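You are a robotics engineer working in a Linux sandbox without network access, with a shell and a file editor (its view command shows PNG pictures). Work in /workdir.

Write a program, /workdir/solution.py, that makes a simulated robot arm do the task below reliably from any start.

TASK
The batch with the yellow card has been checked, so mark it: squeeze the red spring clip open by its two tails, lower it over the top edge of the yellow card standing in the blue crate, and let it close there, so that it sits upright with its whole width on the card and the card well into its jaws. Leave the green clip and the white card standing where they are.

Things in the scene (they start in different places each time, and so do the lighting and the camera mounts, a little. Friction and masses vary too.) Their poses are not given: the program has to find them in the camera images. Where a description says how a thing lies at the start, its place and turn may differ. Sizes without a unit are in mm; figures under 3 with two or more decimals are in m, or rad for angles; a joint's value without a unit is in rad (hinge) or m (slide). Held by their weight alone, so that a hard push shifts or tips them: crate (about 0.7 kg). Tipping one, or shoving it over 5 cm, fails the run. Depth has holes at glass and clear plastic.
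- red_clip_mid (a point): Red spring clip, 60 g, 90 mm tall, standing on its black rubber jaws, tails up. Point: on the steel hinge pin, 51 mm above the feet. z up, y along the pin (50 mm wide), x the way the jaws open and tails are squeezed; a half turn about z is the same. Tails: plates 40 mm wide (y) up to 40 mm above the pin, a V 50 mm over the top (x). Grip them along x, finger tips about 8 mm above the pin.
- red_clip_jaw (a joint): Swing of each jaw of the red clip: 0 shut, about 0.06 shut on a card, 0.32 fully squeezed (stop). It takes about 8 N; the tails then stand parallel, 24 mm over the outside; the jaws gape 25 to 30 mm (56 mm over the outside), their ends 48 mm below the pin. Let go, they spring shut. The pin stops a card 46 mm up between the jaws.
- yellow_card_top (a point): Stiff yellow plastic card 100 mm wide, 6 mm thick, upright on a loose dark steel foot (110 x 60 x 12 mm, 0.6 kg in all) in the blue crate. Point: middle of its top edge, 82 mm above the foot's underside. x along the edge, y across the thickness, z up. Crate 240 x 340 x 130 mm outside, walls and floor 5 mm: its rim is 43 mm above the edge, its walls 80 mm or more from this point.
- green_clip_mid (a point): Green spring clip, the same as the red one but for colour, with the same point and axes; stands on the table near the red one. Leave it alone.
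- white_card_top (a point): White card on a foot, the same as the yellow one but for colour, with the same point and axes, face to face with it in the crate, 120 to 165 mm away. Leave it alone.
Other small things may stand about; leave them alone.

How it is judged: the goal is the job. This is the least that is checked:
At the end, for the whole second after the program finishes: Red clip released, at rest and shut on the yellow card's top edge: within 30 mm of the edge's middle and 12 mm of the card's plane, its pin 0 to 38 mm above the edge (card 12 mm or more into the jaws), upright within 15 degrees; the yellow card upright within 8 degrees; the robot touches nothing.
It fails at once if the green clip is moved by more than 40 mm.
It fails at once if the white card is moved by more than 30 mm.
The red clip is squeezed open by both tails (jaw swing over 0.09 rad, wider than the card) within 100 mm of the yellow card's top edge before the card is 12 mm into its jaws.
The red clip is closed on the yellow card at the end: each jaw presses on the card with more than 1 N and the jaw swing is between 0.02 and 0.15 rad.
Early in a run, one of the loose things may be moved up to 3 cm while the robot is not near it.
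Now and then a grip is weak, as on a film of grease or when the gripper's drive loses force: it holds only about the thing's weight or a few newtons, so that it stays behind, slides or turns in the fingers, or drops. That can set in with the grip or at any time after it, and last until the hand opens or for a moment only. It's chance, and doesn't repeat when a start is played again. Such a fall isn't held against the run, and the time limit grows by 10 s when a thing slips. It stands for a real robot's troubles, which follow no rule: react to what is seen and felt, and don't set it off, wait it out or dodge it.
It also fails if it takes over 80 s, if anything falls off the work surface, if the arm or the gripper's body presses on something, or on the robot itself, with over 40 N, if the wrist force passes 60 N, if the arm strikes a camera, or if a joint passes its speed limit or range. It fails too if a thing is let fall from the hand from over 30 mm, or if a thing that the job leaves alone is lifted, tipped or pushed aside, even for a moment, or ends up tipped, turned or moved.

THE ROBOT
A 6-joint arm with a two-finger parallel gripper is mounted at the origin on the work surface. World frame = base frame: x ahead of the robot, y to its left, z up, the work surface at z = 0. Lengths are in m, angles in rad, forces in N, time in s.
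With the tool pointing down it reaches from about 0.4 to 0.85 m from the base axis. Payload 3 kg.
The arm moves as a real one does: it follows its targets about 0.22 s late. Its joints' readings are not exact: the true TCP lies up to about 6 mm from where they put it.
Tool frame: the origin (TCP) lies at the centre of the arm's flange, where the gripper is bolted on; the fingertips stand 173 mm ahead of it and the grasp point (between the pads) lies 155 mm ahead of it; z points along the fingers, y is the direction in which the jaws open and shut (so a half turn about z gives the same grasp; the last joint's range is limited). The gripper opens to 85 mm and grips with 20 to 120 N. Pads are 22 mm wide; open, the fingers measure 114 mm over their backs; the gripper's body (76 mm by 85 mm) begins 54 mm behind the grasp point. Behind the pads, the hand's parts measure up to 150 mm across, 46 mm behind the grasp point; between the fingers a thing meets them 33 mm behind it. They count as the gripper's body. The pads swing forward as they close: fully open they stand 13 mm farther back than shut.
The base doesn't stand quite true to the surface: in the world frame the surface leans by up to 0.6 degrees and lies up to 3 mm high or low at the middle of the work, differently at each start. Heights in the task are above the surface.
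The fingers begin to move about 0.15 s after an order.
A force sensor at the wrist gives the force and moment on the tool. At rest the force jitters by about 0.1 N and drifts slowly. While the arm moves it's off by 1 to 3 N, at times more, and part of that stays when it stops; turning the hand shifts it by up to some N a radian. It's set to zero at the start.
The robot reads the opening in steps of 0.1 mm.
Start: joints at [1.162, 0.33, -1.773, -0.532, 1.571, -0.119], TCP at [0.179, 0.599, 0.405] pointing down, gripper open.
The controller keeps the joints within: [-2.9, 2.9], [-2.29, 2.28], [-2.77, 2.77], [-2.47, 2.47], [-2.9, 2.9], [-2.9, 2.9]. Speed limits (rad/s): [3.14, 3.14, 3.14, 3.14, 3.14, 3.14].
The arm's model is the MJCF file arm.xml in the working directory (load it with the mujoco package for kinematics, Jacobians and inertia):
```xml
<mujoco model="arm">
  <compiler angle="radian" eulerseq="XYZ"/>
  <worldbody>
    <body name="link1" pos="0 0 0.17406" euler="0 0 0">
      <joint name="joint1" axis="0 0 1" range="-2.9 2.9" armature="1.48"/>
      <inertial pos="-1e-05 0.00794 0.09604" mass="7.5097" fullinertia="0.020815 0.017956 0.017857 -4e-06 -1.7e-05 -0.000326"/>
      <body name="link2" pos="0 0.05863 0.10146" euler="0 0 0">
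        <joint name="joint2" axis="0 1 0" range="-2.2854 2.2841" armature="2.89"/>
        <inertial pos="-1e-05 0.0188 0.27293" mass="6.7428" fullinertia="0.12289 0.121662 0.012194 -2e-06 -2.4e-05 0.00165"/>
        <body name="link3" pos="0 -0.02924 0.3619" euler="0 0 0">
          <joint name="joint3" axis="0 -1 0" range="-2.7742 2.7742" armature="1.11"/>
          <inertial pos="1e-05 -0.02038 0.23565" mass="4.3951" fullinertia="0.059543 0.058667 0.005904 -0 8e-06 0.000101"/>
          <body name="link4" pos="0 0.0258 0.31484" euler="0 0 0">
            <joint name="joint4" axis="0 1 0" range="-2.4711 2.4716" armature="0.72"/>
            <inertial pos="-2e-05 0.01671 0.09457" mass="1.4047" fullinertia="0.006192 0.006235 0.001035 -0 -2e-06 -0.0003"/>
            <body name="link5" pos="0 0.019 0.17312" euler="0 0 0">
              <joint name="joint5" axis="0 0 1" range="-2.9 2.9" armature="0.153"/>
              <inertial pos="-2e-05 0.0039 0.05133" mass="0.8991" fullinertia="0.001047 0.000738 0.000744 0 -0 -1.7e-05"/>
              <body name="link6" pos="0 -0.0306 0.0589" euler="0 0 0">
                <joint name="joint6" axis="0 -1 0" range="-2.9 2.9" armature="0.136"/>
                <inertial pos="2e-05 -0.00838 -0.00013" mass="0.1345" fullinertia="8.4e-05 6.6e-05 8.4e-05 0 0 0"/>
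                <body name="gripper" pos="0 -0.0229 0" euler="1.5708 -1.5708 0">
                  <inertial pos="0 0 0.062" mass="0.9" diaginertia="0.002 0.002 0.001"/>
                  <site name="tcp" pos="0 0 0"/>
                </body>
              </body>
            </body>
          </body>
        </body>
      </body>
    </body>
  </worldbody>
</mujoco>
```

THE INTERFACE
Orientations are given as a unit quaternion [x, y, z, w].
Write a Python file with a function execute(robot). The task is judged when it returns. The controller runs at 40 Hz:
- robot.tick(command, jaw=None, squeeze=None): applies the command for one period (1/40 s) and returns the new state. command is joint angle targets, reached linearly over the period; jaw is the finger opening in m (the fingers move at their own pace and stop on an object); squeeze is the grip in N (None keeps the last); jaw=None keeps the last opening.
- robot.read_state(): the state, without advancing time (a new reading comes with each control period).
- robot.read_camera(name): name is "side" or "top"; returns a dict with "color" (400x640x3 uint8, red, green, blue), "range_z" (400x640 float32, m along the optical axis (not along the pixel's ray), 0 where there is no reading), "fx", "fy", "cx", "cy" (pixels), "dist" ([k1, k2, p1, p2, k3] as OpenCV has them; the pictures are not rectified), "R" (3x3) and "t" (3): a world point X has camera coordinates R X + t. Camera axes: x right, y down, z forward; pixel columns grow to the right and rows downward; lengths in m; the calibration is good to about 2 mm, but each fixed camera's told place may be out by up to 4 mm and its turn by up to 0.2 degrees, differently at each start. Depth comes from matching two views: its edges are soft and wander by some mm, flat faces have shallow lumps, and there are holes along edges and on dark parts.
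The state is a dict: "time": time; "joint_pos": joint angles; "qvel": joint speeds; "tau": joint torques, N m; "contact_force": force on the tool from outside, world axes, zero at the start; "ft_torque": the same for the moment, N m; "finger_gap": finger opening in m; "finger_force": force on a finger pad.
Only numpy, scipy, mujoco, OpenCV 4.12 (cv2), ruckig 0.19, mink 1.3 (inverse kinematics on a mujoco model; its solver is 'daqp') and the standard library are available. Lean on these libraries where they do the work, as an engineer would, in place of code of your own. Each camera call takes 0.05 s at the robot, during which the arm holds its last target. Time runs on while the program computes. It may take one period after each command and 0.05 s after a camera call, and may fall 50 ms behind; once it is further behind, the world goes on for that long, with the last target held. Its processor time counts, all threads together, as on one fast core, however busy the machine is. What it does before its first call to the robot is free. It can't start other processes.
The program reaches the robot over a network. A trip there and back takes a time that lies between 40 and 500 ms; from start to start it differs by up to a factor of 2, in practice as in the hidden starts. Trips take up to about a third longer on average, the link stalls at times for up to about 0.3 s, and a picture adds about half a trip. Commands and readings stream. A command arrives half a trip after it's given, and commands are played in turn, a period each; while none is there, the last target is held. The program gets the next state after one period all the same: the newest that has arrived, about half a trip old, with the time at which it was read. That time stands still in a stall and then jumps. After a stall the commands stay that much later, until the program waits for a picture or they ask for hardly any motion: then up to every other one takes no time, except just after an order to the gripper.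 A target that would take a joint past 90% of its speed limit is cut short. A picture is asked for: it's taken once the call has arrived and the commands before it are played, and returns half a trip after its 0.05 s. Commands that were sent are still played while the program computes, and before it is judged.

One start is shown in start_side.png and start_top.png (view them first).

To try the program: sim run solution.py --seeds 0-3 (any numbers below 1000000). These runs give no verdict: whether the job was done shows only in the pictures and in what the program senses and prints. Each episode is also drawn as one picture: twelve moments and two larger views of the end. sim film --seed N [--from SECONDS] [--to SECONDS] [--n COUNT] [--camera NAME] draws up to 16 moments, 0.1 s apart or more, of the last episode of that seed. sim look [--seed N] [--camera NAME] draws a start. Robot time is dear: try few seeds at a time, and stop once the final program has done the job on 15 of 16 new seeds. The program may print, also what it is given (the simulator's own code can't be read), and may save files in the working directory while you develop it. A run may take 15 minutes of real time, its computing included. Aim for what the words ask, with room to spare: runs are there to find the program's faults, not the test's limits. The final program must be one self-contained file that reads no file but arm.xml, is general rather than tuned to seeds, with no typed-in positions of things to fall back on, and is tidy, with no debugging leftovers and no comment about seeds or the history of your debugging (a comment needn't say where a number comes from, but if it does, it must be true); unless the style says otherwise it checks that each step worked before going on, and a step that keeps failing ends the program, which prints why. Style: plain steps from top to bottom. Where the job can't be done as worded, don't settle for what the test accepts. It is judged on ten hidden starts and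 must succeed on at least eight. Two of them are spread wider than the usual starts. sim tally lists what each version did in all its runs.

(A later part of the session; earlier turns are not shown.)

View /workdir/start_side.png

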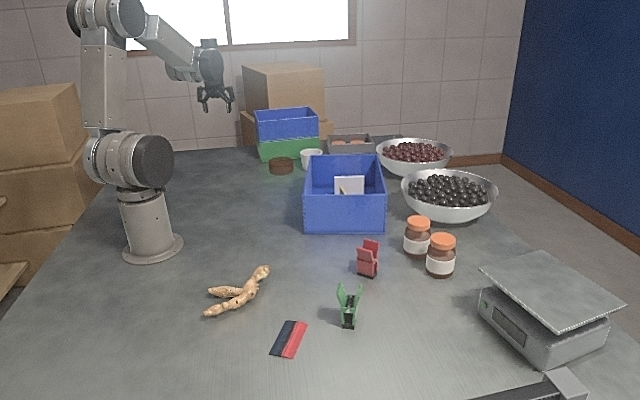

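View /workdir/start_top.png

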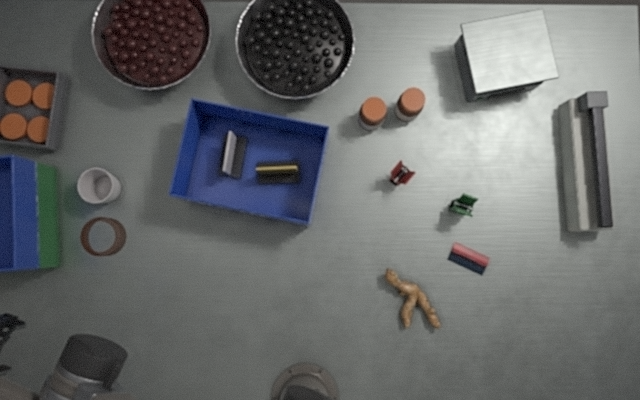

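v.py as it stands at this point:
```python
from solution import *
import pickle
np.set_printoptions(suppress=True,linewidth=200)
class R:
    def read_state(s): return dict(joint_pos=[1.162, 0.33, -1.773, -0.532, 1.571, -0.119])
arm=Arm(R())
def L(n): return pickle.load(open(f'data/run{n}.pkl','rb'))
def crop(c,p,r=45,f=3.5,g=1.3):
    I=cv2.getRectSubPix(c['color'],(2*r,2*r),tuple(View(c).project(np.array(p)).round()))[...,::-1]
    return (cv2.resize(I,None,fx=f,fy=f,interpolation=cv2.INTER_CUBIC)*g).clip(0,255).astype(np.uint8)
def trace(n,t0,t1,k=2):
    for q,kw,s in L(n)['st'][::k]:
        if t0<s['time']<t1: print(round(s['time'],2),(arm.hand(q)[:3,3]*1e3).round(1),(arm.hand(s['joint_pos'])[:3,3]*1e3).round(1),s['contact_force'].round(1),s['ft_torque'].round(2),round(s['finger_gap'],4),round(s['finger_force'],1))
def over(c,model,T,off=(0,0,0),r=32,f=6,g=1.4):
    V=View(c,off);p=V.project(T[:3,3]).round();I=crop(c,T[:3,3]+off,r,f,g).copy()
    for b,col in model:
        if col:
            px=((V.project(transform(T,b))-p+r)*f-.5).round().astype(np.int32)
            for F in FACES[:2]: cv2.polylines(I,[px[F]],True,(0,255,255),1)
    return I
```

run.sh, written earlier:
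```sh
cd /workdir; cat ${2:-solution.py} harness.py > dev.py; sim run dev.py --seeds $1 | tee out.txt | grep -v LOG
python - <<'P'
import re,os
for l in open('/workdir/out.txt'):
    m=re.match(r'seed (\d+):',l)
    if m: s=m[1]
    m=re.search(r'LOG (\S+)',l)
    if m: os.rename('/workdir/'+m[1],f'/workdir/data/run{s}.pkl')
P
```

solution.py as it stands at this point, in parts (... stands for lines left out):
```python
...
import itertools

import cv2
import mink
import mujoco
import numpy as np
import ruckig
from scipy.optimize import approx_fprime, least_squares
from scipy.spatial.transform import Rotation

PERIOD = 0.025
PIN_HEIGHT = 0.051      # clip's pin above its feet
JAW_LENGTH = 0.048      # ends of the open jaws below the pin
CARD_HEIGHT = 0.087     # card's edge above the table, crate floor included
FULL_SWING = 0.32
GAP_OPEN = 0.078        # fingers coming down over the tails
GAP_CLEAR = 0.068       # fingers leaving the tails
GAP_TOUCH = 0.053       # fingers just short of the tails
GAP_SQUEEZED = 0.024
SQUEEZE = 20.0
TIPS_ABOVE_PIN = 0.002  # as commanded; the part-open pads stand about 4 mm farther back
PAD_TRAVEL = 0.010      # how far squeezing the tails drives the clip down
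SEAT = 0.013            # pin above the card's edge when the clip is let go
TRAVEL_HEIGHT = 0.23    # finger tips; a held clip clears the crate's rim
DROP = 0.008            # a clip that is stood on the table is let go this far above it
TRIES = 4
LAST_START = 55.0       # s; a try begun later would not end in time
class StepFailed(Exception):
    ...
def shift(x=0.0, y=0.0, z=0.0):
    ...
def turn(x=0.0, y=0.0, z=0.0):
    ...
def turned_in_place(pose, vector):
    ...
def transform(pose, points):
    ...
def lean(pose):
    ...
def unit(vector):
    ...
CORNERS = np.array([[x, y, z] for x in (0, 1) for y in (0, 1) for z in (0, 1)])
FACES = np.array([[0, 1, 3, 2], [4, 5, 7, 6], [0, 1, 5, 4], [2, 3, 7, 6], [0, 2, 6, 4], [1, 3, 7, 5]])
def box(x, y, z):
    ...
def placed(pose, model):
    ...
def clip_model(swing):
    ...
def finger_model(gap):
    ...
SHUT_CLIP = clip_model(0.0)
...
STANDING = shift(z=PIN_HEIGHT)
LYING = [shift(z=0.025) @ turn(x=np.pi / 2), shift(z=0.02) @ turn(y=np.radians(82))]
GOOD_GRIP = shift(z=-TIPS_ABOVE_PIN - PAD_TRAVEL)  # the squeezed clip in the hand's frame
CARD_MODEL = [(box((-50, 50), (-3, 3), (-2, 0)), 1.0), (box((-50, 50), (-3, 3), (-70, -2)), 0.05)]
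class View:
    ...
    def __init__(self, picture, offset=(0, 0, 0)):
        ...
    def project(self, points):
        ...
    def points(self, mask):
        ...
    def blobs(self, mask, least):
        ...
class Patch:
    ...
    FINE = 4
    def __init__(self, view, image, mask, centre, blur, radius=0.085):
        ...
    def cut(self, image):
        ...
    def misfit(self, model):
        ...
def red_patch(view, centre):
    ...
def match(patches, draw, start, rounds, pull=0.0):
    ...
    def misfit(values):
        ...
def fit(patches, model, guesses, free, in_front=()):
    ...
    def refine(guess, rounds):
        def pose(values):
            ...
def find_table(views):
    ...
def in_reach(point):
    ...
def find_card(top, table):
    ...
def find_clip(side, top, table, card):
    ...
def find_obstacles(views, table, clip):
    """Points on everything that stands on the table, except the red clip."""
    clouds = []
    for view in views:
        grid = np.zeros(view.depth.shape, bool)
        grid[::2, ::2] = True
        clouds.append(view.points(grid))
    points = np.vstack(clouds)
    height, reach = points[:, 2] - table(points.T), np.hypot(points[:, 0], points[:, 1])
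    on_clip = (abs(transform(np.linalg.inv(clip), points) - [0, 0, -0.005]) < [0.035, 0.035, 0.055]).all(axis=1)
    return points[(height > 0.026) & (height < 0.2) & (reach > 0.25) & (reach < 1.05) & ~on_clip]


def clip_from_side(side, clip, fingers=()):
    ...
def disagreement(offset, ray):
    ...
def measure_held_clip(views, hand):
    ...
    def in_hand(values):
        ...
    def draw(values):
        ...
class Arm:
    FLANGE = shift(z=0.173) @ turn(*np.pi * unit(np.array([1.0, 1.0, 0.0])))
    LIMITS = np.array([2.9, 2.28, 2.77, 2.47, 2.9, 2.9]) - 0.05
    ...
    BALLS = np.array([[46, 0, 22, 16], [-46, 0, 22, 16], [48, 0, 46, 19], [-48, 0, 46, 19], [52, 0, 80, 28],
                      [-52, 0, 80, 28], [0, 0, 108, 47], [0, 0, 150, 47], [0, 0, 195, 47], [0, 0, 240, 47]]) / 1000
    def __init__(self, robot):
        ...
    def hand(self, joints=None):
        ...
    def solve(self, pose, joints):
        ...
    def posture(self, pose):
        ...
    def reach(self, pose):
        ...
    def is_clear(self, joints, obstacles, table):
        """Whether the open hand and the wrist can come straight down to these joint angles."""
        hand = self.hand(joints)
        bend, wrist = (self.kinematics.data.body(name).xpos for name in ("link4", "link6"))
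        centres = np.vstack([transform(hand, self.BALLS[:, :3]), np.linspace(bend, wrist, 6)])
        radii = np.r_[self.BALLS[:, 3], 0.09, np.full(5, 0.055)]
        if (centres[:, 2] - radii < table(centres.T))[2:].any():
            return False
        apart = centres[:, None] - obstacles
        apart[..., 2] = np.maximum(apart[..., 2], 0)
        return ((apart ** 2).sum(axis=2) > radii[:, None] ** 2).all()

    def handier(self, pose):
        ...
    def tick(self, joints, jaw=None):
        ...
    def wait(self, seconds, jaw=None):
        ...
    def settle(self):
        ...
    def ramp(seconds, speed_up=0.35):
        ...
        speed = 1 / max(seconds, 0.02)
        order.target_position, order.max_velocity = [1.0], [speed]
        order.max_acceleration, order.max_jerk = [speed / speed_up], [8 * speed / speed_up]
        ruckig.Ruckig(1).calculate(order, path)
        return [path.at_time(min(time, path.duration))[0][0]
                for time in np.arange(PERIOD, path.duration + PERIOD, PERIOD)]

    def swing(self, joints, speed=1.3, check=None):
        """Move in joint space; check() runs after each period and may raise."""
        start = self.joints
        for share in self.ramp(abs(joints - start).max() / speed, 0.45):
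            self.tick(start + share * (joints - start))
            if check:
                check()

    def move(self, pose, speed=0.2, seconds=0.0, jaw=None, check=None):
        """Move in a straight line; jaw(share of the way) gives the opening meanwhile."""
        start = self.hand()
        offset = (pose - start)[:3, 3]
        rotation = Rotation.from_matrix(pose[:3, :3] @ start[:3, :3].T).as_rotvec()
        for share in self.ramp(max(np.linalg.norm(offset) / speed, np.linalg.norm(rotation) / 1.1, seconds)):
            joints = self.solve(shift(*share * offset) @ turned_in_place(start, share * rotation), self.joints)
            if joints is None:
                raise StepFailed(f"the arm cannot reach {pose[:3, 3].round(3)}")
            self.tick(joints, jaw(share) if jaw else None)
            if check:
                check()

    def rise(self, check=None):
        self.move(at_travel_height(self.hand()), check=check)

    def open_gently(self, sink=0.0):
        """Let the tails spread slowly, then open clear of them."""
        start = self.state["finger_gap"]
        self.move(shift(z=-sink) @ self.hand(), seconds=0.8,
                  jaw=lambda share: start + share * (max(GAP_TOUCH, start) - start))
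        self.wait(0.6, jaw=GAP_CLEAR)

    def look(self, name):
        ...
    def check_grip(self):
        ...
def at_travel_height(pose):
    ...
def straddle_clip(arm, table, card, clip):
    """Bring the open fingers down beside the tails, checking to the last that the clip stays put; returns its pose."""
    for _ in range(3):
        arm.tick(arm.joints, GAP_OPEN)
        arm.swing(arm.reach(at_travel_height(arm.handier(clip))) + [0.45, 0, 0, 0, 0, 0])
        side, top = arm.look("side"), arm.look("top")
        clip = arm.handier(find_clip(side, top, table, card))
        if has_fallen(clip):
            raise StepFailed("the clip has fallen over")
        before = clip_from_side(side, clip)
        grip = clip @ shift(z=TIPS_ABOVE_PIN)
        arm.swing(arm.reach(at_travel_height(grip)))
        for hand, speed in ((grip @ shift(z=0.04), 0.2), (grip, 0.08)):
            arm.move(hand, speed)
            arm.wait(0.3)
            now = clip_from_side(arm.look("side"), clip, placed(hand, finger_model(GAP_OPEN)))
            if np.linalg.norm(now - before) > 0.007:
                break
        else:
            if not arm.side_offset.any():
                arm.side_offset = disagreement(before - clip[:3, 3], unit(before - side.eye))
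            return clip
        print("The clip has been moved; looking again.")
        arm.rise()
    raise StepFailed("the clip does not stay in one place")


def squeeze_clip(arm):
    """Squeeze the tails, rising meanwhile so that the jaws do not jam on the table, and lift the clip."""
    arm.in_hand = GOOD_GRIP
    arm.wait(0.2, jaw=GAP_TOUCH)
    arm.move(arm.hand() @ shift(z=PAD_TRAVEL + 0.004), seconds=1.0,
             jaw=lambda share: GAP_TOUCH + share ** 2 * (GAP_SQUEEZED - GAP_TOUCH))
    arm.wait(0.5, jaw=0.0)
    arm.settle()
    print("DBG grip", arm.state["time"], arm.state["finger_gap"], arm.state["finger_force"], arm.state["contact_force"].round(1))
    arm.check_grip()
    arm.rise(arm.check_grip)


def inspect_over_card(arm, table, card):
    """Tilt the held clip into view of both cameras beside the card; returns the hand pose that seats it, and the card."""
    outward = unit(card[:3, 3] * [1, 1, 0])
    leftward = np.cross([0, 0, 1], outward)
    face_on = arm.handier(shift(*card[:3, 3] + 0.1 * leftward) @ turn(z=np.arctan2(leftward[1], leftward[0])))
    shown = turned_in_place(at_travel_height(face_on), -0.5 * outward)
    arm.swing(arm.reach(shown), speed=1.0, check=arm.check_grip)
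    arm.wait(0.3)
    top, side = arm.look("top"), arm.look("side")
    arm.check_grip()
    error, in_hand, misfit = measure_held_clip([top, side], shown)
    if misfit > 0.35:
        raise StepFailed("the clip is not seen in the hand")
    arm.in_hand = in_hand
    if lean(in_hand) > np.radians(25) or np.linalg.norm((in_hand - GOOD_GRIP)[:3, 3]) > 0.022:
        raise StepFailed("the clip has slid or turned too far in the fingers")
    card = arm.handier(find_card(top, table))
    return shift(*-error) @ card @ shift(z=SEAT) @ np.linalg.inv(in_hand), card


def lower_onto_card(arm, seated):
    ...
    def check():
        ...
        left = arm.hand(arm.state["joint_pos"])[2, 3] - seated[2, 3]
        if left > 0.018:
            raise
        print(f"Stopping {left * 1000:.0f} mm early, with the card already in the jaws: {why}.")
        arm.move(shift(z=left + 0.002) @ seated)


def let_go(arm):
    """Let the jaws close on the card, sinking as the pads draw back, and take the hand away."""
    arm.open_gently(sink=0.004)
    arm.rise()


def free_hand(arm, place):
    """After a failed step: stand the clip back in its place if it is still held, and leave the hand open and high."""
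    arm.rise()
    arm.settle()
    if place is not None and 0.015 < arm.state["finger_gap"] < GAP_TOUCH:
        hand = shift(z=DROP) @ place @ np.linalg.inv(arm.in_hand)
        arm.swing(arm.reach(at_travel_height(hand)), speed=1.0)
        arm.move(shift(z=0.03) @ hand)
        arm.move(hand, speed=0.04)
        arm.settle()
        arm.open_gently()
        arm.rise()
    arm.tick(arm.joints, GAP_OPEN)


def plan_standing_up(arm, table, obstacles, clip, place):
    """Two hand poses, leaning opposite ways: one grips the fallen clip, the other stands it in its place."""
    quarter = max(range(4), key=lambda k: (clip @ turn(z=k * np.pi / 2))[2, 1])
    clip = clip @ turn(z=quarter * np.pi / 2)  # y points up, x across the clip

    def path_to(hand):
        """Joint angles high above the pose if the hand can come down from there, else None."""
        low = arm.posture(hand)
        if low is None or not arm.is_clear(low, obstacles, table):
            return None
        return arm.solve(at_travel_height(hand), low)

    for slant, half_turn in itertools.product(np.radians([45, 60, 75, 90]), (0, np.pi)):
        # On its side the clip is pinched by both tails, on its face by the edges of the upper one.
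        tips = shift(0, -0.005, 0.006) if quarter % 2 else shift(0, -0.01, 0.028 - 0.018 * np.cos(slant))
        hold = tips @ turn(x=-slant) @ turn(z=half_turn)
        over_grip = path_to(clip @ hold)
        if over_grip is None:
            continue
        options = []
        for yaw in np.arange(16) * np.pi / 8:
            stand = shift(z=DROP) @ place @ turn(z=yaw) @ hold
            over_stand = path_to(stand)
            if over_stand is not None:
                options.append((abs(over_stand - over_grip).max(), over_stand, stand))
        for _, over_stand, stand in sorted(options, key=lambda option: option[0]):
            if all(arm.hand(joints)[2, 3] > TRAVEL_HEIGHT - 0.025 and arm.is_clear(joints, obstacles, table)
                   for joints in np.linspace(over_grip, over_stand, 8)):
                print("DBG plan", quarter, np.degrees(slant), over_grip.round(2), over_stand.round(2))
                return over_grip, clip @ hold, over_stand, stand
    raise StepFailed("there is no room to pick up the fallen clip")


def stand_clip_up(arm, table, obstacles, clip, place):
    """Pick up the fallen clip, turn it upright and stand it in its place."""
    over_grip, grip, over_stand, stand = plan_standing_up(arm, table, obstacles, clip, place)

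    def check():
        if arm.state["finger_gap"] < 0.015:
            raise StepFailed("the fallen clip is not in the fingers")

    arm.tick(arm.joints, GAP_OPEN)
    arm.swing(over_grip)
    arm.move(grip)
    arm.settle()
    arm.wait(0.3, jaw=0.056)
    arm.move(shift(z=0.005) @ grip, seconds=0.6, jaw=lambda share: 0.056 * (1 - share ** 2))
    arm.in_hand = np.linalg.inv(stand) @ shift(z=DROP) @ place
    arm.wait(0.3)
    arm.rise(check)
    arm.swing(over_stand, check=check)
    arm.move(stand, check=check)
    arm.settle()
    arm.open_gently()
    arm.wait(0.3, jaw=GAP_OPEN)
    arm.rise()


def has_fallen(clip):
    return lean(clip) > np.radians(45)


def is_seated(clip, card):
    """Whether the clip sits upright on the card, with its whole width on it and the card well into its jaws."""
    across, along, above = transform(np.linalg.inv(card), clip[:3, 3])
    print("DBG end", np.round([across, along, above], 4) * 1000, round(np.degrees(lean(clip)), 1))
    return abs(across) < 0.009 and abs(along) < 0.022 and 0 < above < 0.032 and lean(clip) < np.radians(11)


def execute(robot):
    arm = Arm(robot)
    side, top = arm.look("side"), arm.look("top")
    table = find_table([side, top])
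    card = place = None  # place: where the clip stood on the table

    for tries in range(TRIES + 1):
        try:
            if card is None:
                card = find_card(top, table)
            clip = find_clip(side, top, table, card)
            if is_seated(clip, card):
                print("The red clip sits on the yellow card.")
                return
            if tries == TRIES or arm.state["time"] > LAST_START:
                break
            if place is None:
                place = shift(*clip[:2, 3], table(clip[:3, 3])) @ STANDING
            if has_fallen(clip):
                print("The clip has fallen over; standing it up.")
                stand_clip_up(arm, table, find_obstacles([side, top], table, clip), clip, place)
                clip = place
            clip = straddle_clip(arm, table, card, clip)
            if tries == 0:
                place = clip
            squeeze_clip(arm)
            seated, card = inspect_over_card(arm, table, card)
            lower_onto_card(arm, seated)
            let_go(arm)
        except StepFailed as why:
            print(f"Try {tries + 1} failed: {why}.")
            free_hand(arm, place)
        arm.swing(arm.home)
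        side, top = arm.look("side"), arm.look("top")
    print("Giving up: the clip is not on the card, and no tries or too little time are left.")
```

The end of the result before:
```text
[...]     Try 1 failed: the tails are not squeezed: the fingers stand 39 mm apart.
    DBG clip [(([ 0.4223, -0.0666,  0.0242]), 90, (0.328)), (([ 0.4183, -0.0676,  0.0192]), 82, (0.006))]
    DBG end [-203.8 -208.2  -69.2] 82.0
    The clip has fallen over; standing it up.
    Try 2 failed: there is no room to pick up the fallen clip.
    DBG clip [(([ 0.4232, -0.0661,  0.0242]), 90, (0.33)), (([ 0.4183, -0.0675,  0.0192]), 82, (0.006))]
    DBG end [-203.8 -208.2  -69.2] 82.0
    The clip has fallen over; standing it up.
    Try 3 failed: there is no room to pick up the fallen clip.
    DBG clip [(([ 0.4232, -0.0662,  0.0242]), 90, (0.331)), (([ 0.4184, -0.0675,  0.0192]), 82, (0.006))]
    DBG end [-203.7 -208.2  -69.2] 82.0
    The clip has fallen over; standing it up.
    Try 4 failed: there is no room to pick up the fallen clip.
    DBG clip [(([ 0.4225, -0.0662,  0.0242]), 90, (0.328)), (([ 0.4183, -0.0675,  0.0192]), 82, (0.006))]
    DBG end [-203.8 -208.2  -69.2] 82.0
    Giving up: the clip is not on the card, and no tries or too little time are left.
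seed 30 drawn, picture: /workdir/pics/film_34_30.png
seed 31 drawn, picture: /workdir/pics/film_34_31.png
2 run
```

```bash
cd /workdir; cat > t9.py <<'E'
from v import *
import solution,time
t=[]
for n in(30,31):
    P=L(n)['pics']; side,top=View(P[0][1]),View(P[1][1]);tb=find_table([side,top]);card=find_card(top,tb);place=find_clip(side,top,tb,card)
    side,top=View(P[-2][1]),View(P[-1][1]);clip=find_clip(side,top,tb,card);ob=find_obstacles([side,top],tb,clip);print(len(ob),clip.round(2))
    for c in(P[-1][1],P[-2][1]):
        I=c['color'][...,::-1].copy()
        for u,v in View(c).project(ob).round().astype(int):
            if 0<=u<640 and 0<=v<400:I[v,u]=(0,255,255)
        t.append(I)
    q=max(range(4), key=lambda k: (clip @ turn(z=k * np.pi / 2))[2, 1]);c=clip @ turn(z=q * np.pi / 2)
    for sl in np.radians([45,60,75,90]):
      for h in(0,np.pi):
        hold=shift(0,-.005,.006)@turn(x=-sl)@turn(z=h);j=arm.posture(c@hold)
        print(round(np.degrees(sl)),h,None if j is None else (j.round(2),arm.is_clear(j,ob,tb),arm.is_clear(j,ob[:0],tb)), ''.join('-' if (k:=arm.posture(shift(z=DROP)@place@turn(z=y)@hold)) is None else 'Y' if arm.is_clear(k,ob,tb) else 'o' if arm.is_clear(k,ob[:0],tb) else 't' for y in np.arange(16)*np.pi/8))
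cv2.imwrite('z.png',np.vstack([np.hstack(t[:2]),np.hstack(t[2:])]))
E
OMP_NUM_THREADS=1 python t9.py | grep -v DBG
```

View /workdir/z.png

```text
16147 [[-0.14  0.02 -0.99  0.4 ]
 [-0.   -1.   -0.02 -0.38]
 [-0.99  0.    0.14  0.02]
 [ 0.    0.    0.    1.  ]]
45 0 (array([-1.14,  1.13, -2.31, -2.16,  2.16, -1.07]), np.False_, np.True_) Yt--oYYYYYYYYYYY
45 3.141592653589793 (array([-1.14,  1.13, -2.31, -2.16,  2.16,  2.07]), np.False_, np.True_) Yt--oYYYY---YYYY
60 0 (array([-1.04,  0.92, -2.31, -1.86,  1.9 , -1.03]), np.False_, np.True_) t----YYYYY--YYYY
60 3.141592653589793 (array([-1.04,  0.92, -2.31, -1.86,  1.9 ,  2.11]), np.False_, np.True_) t----YYYY----YYY
75 0 (array([-0.94,  0.77, -2.24, -1.51,  1.67, -0.96]), np.False_, np.True_) ------YYY----YYY
75 3.141592653589793 (array([-0.94,  0.77, -2.24, -1.51,  1.67,  2.18]), np.False_, np.True_) ------YY------YY
90 0 (array([-0.86,  0.68, -2.11, -1.14,  1.46, -0.88]), np.False_, np.True_) ---------------Y
90 3.141592653589793 (array([-0.86,  0.68, -2.11, -1.13,  1.46,  2.27]), np.False_, np.True_) ----------------
16835 [[-0.14 -0.19 -0.97  0.42]
 [ 0.03 -0.98  0.18 -0.07]
 [-0.99  0.    0.14  0.02]
 [ 0.    0.    0.    1.  ]]
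45 0 None ---YYYYYYYooooo-
45 3.141592653589793 None ---YYYYY--ooooo-
60 0 None ---YYYYYYYoooot-
60 3.141592653589793 None ---YYYY----ooot-
75 0 (array([-0.35,  0.91, -2.67, -2.13,  1.59, -0.16]), np.False_, np.True_) ----YoYY--oooo--
75 3.141592653589793 None ----Yo------oo--
90 0 (array([-0.33,  0.54, -2.52, -1.35,  1.55, -0.14]), np.False_, np.True_) -----oo-----oo--
90 3.141592653589793 None ----------------
```

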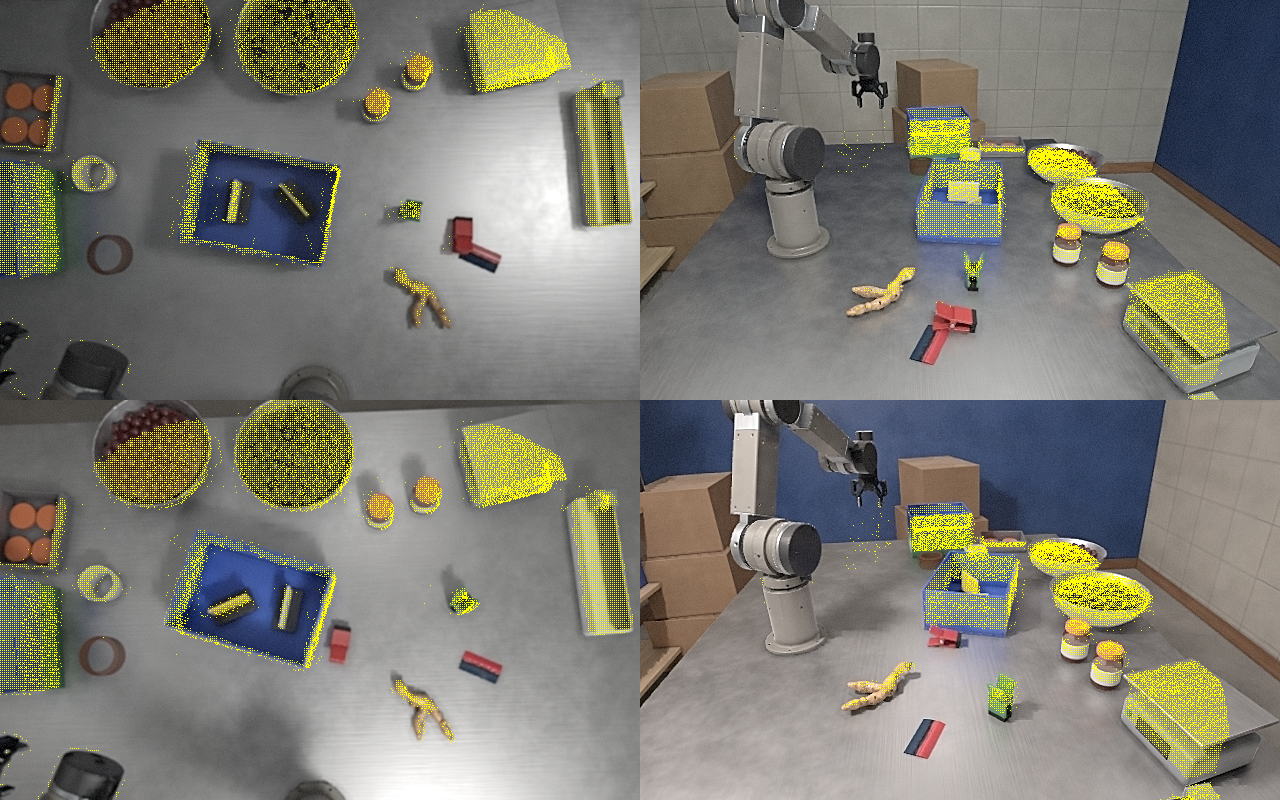

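```bash
cd /workdir; python - <<'E'
s=open('solution.py').read()
def rep(a,b):
    global s
    assert a in s,a; s=s.replace(a,b)
rep("""    return points[(height > 0.026) & (height < 0.2) & (reach > 0.25) & (reach < 1.05) & ~on_clip]
""","""    points = points[(height > 0.026) & (height < 0.2) & (reach > 0.25) & (reach < 1.05) & ~on_clip]
    stray = KDTree(points).query(points, k=[5])[0][:, 0] > 0.013
    return points[~stray]
""")
rep("from scipy.spatial.transform","from scipy.spatial import KDTree\nfrom scipy.spatial.transform")
rep("""        if (centres[:, 2] - radii < table(centres.T))[2:].any():
            return False
        apart = centres[:, None] - obstacles
""","""        folded = np.hypot(*bend[:2]) < 0.18 or abs(joints[3]) > 2.25
        if folded or (centres[:, 2] - radii < table(centres.T))[2:].any():
            return False
        near = (abs(obstacles - centres.mean(axis=0))[:, :2] < 0.3).all(axis=1)
        apart = centres[:, None] - obstacles[near]
""")
open('solution.py','w').write(s)
E
OMP_NUM_THREADS=1 python t9.py | grep -v DBG | head -9
(cat solution.py; printf "$(cat drop.py)\n" 25) > d1.py; bash run.sh 30 d1.py| sed 's/np.float64//g;s/array//g' | grep -v "DBG side"
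(cat solution.py; printf "$(cat drop.py)\n" 45) > d1.py; bash run.sh 32-33 d1.py| sed 's/np.float64//g;s/array//g' | grep -v "DBG side"
```

```text
14909 [[-0.14  0.02 -0.99  0.4 ]
 [-0.   -1.   -0.02 -0.38]
 [-0.99  0.    0.14  0.02]
 [ 0.    0.    0.    1.  ]]
45 0 (array([-1.14,  1.13, -2.31, -2.16,  2.16, -1.07]), np.True_, np.True_) Yt--tYYYYYYYYYYY
45 3.141592653589793 (array([-1.14,  1.13, -2.31, -2.16,  2.16,  2.07]), np.True_, np.True_) Yt--tYYYY---YYYY
60 0 (array([-1.04,  0.92, -2.31, -1.86,  1.9 , -1.03]), np.True_, np.True_) t----YYYYY--YYYY
60 3.141592653589793 (array([-1.04,  0.92, -2.31, -1.86,  1.9 ,  2.11]), np.True_, np.True_) t----YYYY----YYY
75 0 (array([-0.94,  0.77, -2.24, -1.51,  1.67, -0.96]), np.True_, np.True_) ------YYY----YYY
seed 30: ran (73.68 s, 5.59 s of it while the program computed)
  peaks (forces smoothed over 0.04 s; joint_speed as a share of its limit): {'wrist_N': 2.96, 'joint_speed': 0.45}
  printed:
    DBG card [0.4964 0.0394 0.0846] [(0.04)] 0.02 [3.3 2.7 0. ]
    DBG clip [(([ 0.4677, -0.3966,  0.0508]), 0, (0.028))]
    DBG end [ 313.9 -304.   -33.9] 0.0
    DBG clip [(([ 0.4674, -0.3964,  0.0508]), 0, (0.027))]
    The clip has been moved; looking again.
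    DBG clip [(([ 0.4849, -0.3852,  0.0508]), 0, (0.026))]
    DBG grip 20.125 0.025537999999999998 9.64475224725902 [-0.2 -0.1 -0.7]
    INJECTED 21.1667
    Try 1 failed: the tails are not squeezed: the fingers stand 29 mm apart.
    DBG clip [(([ 0.3946, -0.3727,  0.0241]), 90, (0.157)), (([ 0.3899, -0.3724,  0.0191]), 82, (0.019))]
    DBG end [ 245.1 -347.6  -65.5] 82.0
    The clip has fallen over; standing it up.
    DBG plan 1 45.0 [-1.15  0.24 -2.47 -1.43  2.15 -1.06] [-1.05  0.34 -1.89 -0.51  2.35  1.36]
    DBG clip [(([ 0.4767, -0.3817,  0.0507]), 0, (0.026))]
    DBG grip 54.325 0.024408 10.217273980379105 [ 0.5  0.3 -0.8]
    DBG held [-3.7  0.2 -5.7  5.8  0.3 -0.5] 0.029
    DBG card [0.4964 0.0394 0.0846] [(0.04)] 0.03 [3.2 2.6 0. ]
    DBG clip [(([0.4935, 0.0387, 0.1064]), 2, (0.015))]
    DBG end [-1.4 -2.7 21.8] 1.5
    The red clip sits on the yellow card.
seed 30 drawn, picture: /workdir/pics/film_35_30.png
1 run
seed 32: ran (37.84 s, 4.82 s of it while the program computed)
  peaks (forces smoothed over 0.04 s; joint_speed as a share of its limit): {'wrist_N': 1.81, 'joint_speed': 0.41}
  printed:
    DBG card [0.6256 0.2119 0.0917] [(0.04)] 0.04 [2.8 1.3 0. ]
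    DBG clip [(([ 0.5373, -0.1924,  0.0549]), 0, (0.005))]
    DBG end [412.2 -37.  -36.8] 0.0
    DBG clip [(([ 0.5373, -0.1918,  0.0549]), 0, (0.008))]
    The clip has been moved; looking again.
    DBG clip [(([ 0.5613, -0.1842,  0.0551]), 0, (0.008))]
    DBG grip 19.3417 0.024182 8.327029645442963 [-0.1  0.2 -0.6]
    INJECTED 20.5167
    Try 1 failed: the tails are not squeezed: the fingers stand 30 mm apart.
    DBG clip [(([ 0.4285, -0.0527,  0.0285]), 90, (0.046)), (([ 0.4284, -0.0539,  0.0235]), 82, (0.185))]
    DBG end [ 287.2 -162.5  -63.2] 90.0
    The clip has fallen over; standing it up.
    Try 2 failed: there is no room to pick up the fallen clip.
    DBG clip [(([ 0.4288, -0.0527,  0.0285]), 90, (0.05)), (([ 0.4289, -0.0531,  0.0235]), 82, (0.184))]
    DBG end [ 287.2 -162.2  -63.2] 90.0
    The clip has fallen over; standing it up.
    Try 3 failed: there is no room to pick up the fallen clip.
    DBG clip [(([ 0.4287, -0.0528,  0.0285]), 90, (0.049)), (([ 0.4284, -0.0535,  0.0235]), 82, (0.182))]
    DBG end [ 287.3 -162.3  -63.2] 90.0
    The clip has fallen over; standing it up.
    Try 4 failed: there is no room to pick up the fallen clip.
    DBG clip [(([ 0.4287, -0.0528,  0.0285]), 90, (0.049)), (([ 0.4271, -0.0525,  0.0235]), 82, (0.183))]
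    DBG end [ 287.3 -162.3  -63.2] 90.0
    Giving up: the clip is not on the card, and no tries or too little time are left.
seed 33: ran (39.86 s, 4.98 s of it while the program computed)
  peaks (forces smoothed over 0.04 s; joint_speed as a share of its limit): {'wrist_N': 1.82, 'joint_speed': 0.41}
  printed:
    DBG card [0.4952 0.2485 0.085 ] [(0.04)] 0.01 [4.8 2.8 0. ]
    DBG clip [(([ 0.5742, -0.1647,  0.0491]), 0, (0.005))]
    DBG end [ 392.3 -151.9  -35.8] 0.0
    DBG clip [(([ 0.5752, -0.1475,  0.0491]), 0, (0.007))]
    The clip has been moved; looking again.
    DBG clip [(([ 0.5752, -0.1474,  0.0491]), 0, (0.007))]
    DBG grip 19.825 0.024408 9.91015613079071 [-0.1  0.  -0.8]
    INJECTED 21.2
    Try 1 failed: the tails are not squeezed: the fingers stand 29 mm apart.
    DBG clip [(([ 0.5473, -0.0303,  0.0231]), 90, (0.049)), (([ 0.5464, -0.0298,  0.0181]), 82, (0.13))]
    DBG end [ 264.  -103.6  -61.9] 90.0
    The clip has fallen over; standing it up.
    Try 2 failed: there is no room to pick up the fallen clip.
    DBG clip [(([ 0.5469, -0.0297,  0.0231]), 90, (0.05)), (([ 0.5464, -0.0296,  0.0181]), 82, (0.138))]
    DBG end [ 263.3 -103.6  -61.9] 90.0
    The clip has fallen over; standing it up.
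    Try 3 failed: there is no room to pick up the fallen clip.
    DBG clip [(([ 0.5473, -0.0292,  0.0231]), 90, (0.049)), (([ 0.5462, -0.0302,  0.0181]), 82, (0.137))]
    DBG end [ 263.1 -103.   -61.9] 90.0
    The clip has fallen over; standing it up.
    Try 4 failed: there is no room to pick up the fallen clip.
    DBG clip [(([ 0.5475, -0.0303,  0.0231]), 90, (0.053)), (([ 0.5469, -0.0307,  0.0181]), 82, (0.138))]
    DBG end [ 264.1 -103.3  -61.9] 90.0
    Giving up: the clip is not on the card, and no tries or too little time are left.
seed 32 drawn, picture: /workdir/pics/film_37_32.png
seed 33 drawn, picture: /workdir/pics/film_37_33.png
2 run
```

```bash
cd /workdir; sed -i 's/for n in(30,31)/for n in(32,33)/; s/hold=shift(0,-.005,.006)/hold=shift(0,-.01,.028-.018*np.cos(sl))/; s/t.append(I)/t.append(np.hstack([I[50:350,220:560],over(c,SHUT_CLIP,clip,r=30,f=5)]))/' t9.py; OMP_NUM_THREADS=1 python t9.py | grep -v DBG
```

View /workdir/z.png

```text
16747 [[-0.78  0.   -0.62  0.43]
 [-0.62 -0.    0.78 -0.05]
 [ 0.    1.    0.    0.03]
 [ 0.    0.    0.    1.  ]]
45 0 None Y---tYYYYYYYYYYY
45 3.141592653589793 None Y---tYYYY---YYYY
60 0 None t----YYYYYYYYYYY
60 3.141592653589793 None t----YYYY----YYY
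75 0 (array([-0.17,  1.05, -2.67, -2.34,  1.4 ,  0.72]), False, False) ------YYY----oYY
75 3.141592653589793 (array([-0.17,  1.05, -2.67, -2.34,  1.4 , -2.43]), False, False) ------YY------YY
90 0 (array([-0.26,  0.69, -2.63, -1.75,  1.57,  0.64]), np.True_, np.True_) -------o------Yo
90 3.141592653589793 (array([-0.26,  0.69, -2.63, -1.75,  1.57, -2.5 ]), np.True_, np.True_) ----------------
15391 [[-0.94  0.   -0.35  0.55]
 [-0.35 -0.    0.94 -0.03]
 [ 0.    1.    0.    0.02]
 [ 0.    0.    0.    1.  ]]
45 0 (array([ 0.12,  1.13, -2.19, -1.97,  0.81,  1.25]), np.False_, np.True_) YYYYYYYYYYYot--t
45 3.141592653589793 (array([ 0.12,  1.13, -2.19, -1.97,  0.81, -1.89]), np.False_, np.True_) YYYYY--YYYYot--t
60 0 (array([ 0.04,  0.96, -2.24, -1.81,  1.08,  1.21]), np.False_, np.True_) YYYYYYYYYYYt----
60 3.141592653589793 (array([ 0.04,  0.96, -2.24, -1.81,  1.08, -1.93]), np.False_, np.True_) YYYY----YYYt----
75 0 (array([-0.05,  0.82, -2.26, -1.61,  1.33,  1.15]), np.False_, np.True_) tYYY----YYot----
75 3.141592653589793 (array([-0.05,  0.82, -2.26, -1.61,  1.33, -1.99]), np.False_, np.True_) tYY------Yot----
90 0 (array([-0.15,  0.72, -2.22, -1.37,  1.57,  1.07]), np.False_, np.True_) --Y-------o-----
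90 3.141592653589793 (array([-0.15,  0.72, -2.22, -1.37,  1.57, -2.07]), np.False_, np.True_) ----------------
```

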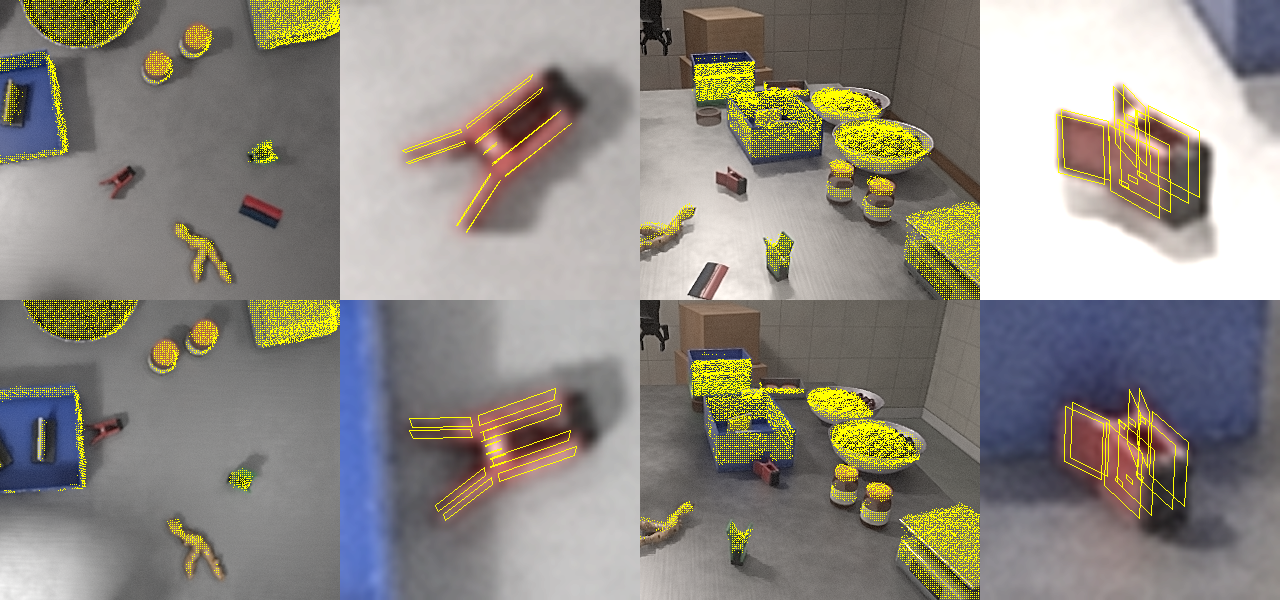

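```bash
cd /workdir; python - <<'E'
s=open('solution.py').read()
def between(a,b,new):
    global s
    i=s.index(a);j=s.index(b,i) if b else len(s); s=s[:i]+new+s[j:]
def rep(a,b):
    global s
    assert a in s,a; s=s.replace(a,b)
rep("speed=1.3, check","speed=1.7, check");rep("pose, speed=0.2, seconds","pose, speed=0.25, seconds");rep("shift(z=0.04), 0.2)","shift(z=0.04), 0.25)")
rep("""    arm.check_grip()
    arm.rise(arm.check_grip)
""","""    arm.check_grip()
""")
rep("jam on the table, and lift the clip.","jam on the table.")
rep("    arm.swing(arm.reach(shown), speed=1.0","    arm.rise(arm.check_grip)\n    arm.swing(arm.reach(shown), speed=1.0")
rep("def let_go(arm):",'''def carry_onto_card(arm, table, card):
    """Measure and lower the held clip, a second time if that fails with the grip still sound; returns the card."""
    for last in (False, True):
        try:
            seated, card = inspect_over_card(arm, table, card)
            lower_onto_card(arm, seated)
            return card
        except StepFailed as why:
            if last:
                raise
            print(f"Backing off: {why}.")
            arm.rise()
            arm.wait(0.5)
            arm.check_grip()


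def let_go(arm):''')
between("def plan_standing_up","def has_fallen",'''def plan_transfer(arm, table, obstacles, clip, holds, goals):
    """A way to grip the clip with one of the holds and set it down in one of the goals without touching anything.

    Returns joint angles above the grip, the grip, joint angles above the goal, and the goal; or None.
    """
    def above(hand):
        low = arm.posture(hand)
        if low is None or not arm.is_clear(low, obstacles, table):
            return None
        return arm.solve(at_travel_height(hand), low)

    for hold, half_turn in itertools.product(holds, (0, np.pi)):
        hold = hold @ turn(z=half_turn)
        over_grip = above(clip @ hold)
        if over_grip is None:
            continue
        options = [(above(goal @ hold), goal) for goal in goals]
        options = [option for option in options if option[0] is not None]
        for over_goal, goal in sorted(options, key=lambda option: abs(option[0] - over_grip).max()):
            if all(arm.hand(joints)[2, 3] > TRAVEL_HEIGHT - 0.025 and arm.is_clear(joints, obstacles, table)
                   for joints in np.linspace(over_grip, over_goal, 8)):
                print("DBG plan", round(np.degrees(lean(hold))), round(np.degrees(lean(goal))), over_grip.round(2), over_goal.round(2))
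                return over_grip, clip @ hold, over_goal, goal
    return None


def transfer(arm, clip, over_grip, grip, over_goal, goal):
    """Pick up the lying clip and let it go just above the goal."""
    def check():
        if arm.state["finger_gap"] < 0.015:
            raise StepFailed("the fallen clip is not in the fingers")

    arm.tick(arm.joints, GAP_OPEN)
    arm.swing(over_grip)
    arm.move(grip)
    arm.wait(0.5)
    arm.wait(0.1, jaw=0.056)
    arm.move(shift(z=0.004) @ grip, seconds=0.5, jaw=lambda share: 0.056 * (1 - share ** 2))
    arm.in_hand = np.linalg.inv(grip) @ clip
    arm.rise(check)
    arm.swing(over_goal, check=check)
    arm.move(shift(z=DROP) @ goal @ np.linalg.inv(arm.in_hand), check=check)
    arm.wait(0.2)
    arm.open_gently(GAP_OPEN)
    arm.rise()


def stand_clip_up(arm, table, obstacles, clip, place):
    """Grip the fallen clip with the hand leaning one way, and stand it in its place leaning the other way."""
    quarter = max(range(4), key=lambda k: (clip @ turn(z=k * np.pi / 2))[2, 1])
    clip = clip @ turn(z=quarter * np.pi / 2)  # y points up, x across the clip, z to the tails
    on_face = quarter % 2

    # On its side the clip is pinched by its flat faces, on its face by the edges of its upper half.
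    by_tails = [(shift(0, -0.005, 0.006) if on_face else shift(0, -0.01, 0.028 - 0.018 * np.cos(slant)))
                @ turn(x=-slant) for slant in np.radians([45, 60, 75, 90])]
    by_jaws = [shift(0, -0.007, -0.018) @ turn(x=-slant) for slant in np.radians([90, 110, 130])]
    upright = [place @ turn(z=yaw) for yaw in np.arange(12) * np.pi / 6]

    plan = plan_transfer(arm, table, obstacles, clip, by_tails[:3], upright)
    if plan is None:
        print("It cannot be stood up from there; laying it in its place first, tails away from the arm.")
        outward = np.arctan2(place[1, 3], place[0, 3]) - np.arctan2(clip[1, 2], clip[0, 2])
        laid = shift(*place[:2, 3], table(place[:3, 3]) + LYING[on_face][2, 3]) @ turn(z=outward)
        for yaw in (0, 0.7, -0.7, 1.4, -1.4):
            lying = laid @ turn(z=yaw) @ shift(*-clip[:3, 3]) @ clip
            first = plan_transfer(arm, table, obstacles, clip, by_jaws + by_tails[::-1], [lying])
            plan = first and plan_transfer(arm, table, obstacles, lying, by_tails[:2], upright)
            if plan:
                break
        else:
            raise StepFailed("there is no room to pick up the fallen clip")
        transfer(arm, clip, *first)
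        clip = lying
    transfer(arm, clip, *plan)


''')
rep("def open_gently(self, sink=0.0):","def open_gently(self, gap, sink=0.0):");rep("self.wait(0.6, jaw=GAP_CLEAR)","self.wait(0.6, jaw=gap)");rep("open_gently(sink=","open_gently(GAP_CLEAR, sink=");rep("open_gently()","open_gently(GAP_CLEAR)")
rep("then open clear of them","then open to the gap")
between("def execute",None,'''def mark_card(arm):
    side, top = arm.look("side"), arm.look("top")
    table = find_table([side, top])
    card = None
    place = None  # where the clip stood on the table

    for tries in range(TRIES + 1):
        try:
            # Find the things; after a try, this is also the check that the job is done.
            if card is None:
                card = find_card(top, table)
            clip = find_clip(side, top, table, card)
            if is_seated(clip, card):
                return
            if tries == TRIES or arm.state["time"] > LAST_START:
                break
            if place is None:
                place = shift(*clip[:2, 3], table(clip[:3, 3])) @ STANDING

            if has_fallen(clip):
                print("The clip has fallen over; standing it up.")
                stand_clip_up(arm, table, find_obstacles([side, top], table, clip), clip, place)
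                clip = place

            clip = straddle_clip(arm, table, card, clip)
            if tries == 0:
                place = clip
            squeeze_clip(arm)
            card = carry_onto_card(arm, table, card)
            let_go(arm)
        except StepFailed as why:
            print(f"Try {tries + 1} failed: {why}.")
            free_hand(arm, place)

        arm.swing(arm.home)
        side, top = arm.look("side"), arm.look("top")
    raise StepFailed("the clip is not seen seated on the card, and no tries or too little time are left")


def execute(robot):
    try:
        mark_card(Arm(robot))
        print("The red clip sits on the yellow card.")
    except StepFailed as why:
        print(f"Giving up: {why}.")
''')
open('solution.py','w').write(s)
E
cat > t10.py <<'E'
from v import *
import solution,time
solution.transfer=lambda *a:None
for n in(31,32,33):
    P=L(n)['pics']; side,top=View(P[0][1]),View(P[1][1]);tb=find_table([side,top]);card=find_card(top,tb);place=find_clip(side,top,tb,card)
    side,top=View(P[-2][1]),View(P[-1][1]);t=time.time();clip=find_clip(side,top,tb,card);ob=find_obstacles([side,top],tb,clip);t1=time.time()
    try: stand_clip_up(arm,tb,ob,clip,place)
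    except StepFailed as e:print(e)
    print(n,t1-t,time.time()-t1)
E
OMP_NUM_THREADS=1 python t10.py | grep -v -e "DBG c"
```

```text
It cannot be stood up from there; laying it in its place first, tails away from the arm.
there is no room to pick up the fallen clip
31 1.460416555404663 0.13051581382751465
It cannot be stood up from there; laying it in its place first, tails away from the arm.
DBG plan 90 90 [-0.32 -0.15 -2.32 -0.6   1.57 -2.56] [-0.48  0.15 -2.01 -0.6   1.57 -0.13]
DBG plan 45 0 [-0.44  0.82 -0.65  0.88  1.5  -0.07] [-0.72  0.27 -1.79 -0.11  2.28 -2.12]
32 1.234079360961914 0.098663330078125
It cannot be stood up from there; laying it in its place first, tails away from the arm.
DBG plan 90 90 [-0.22  0.16 -2.   -0.59  1.57 -2.14] [-0.41  0.22 -1.93 -0.58  1.57 -0.13]
DBG plan 60 0 [-0.38  0.62 -1.04  0.43  1.52 -0.09] [-0.71  0.35 -1.77 -0.07  2.54 -2.14]
33 1.7524495124816895 0.1475379467010498
```

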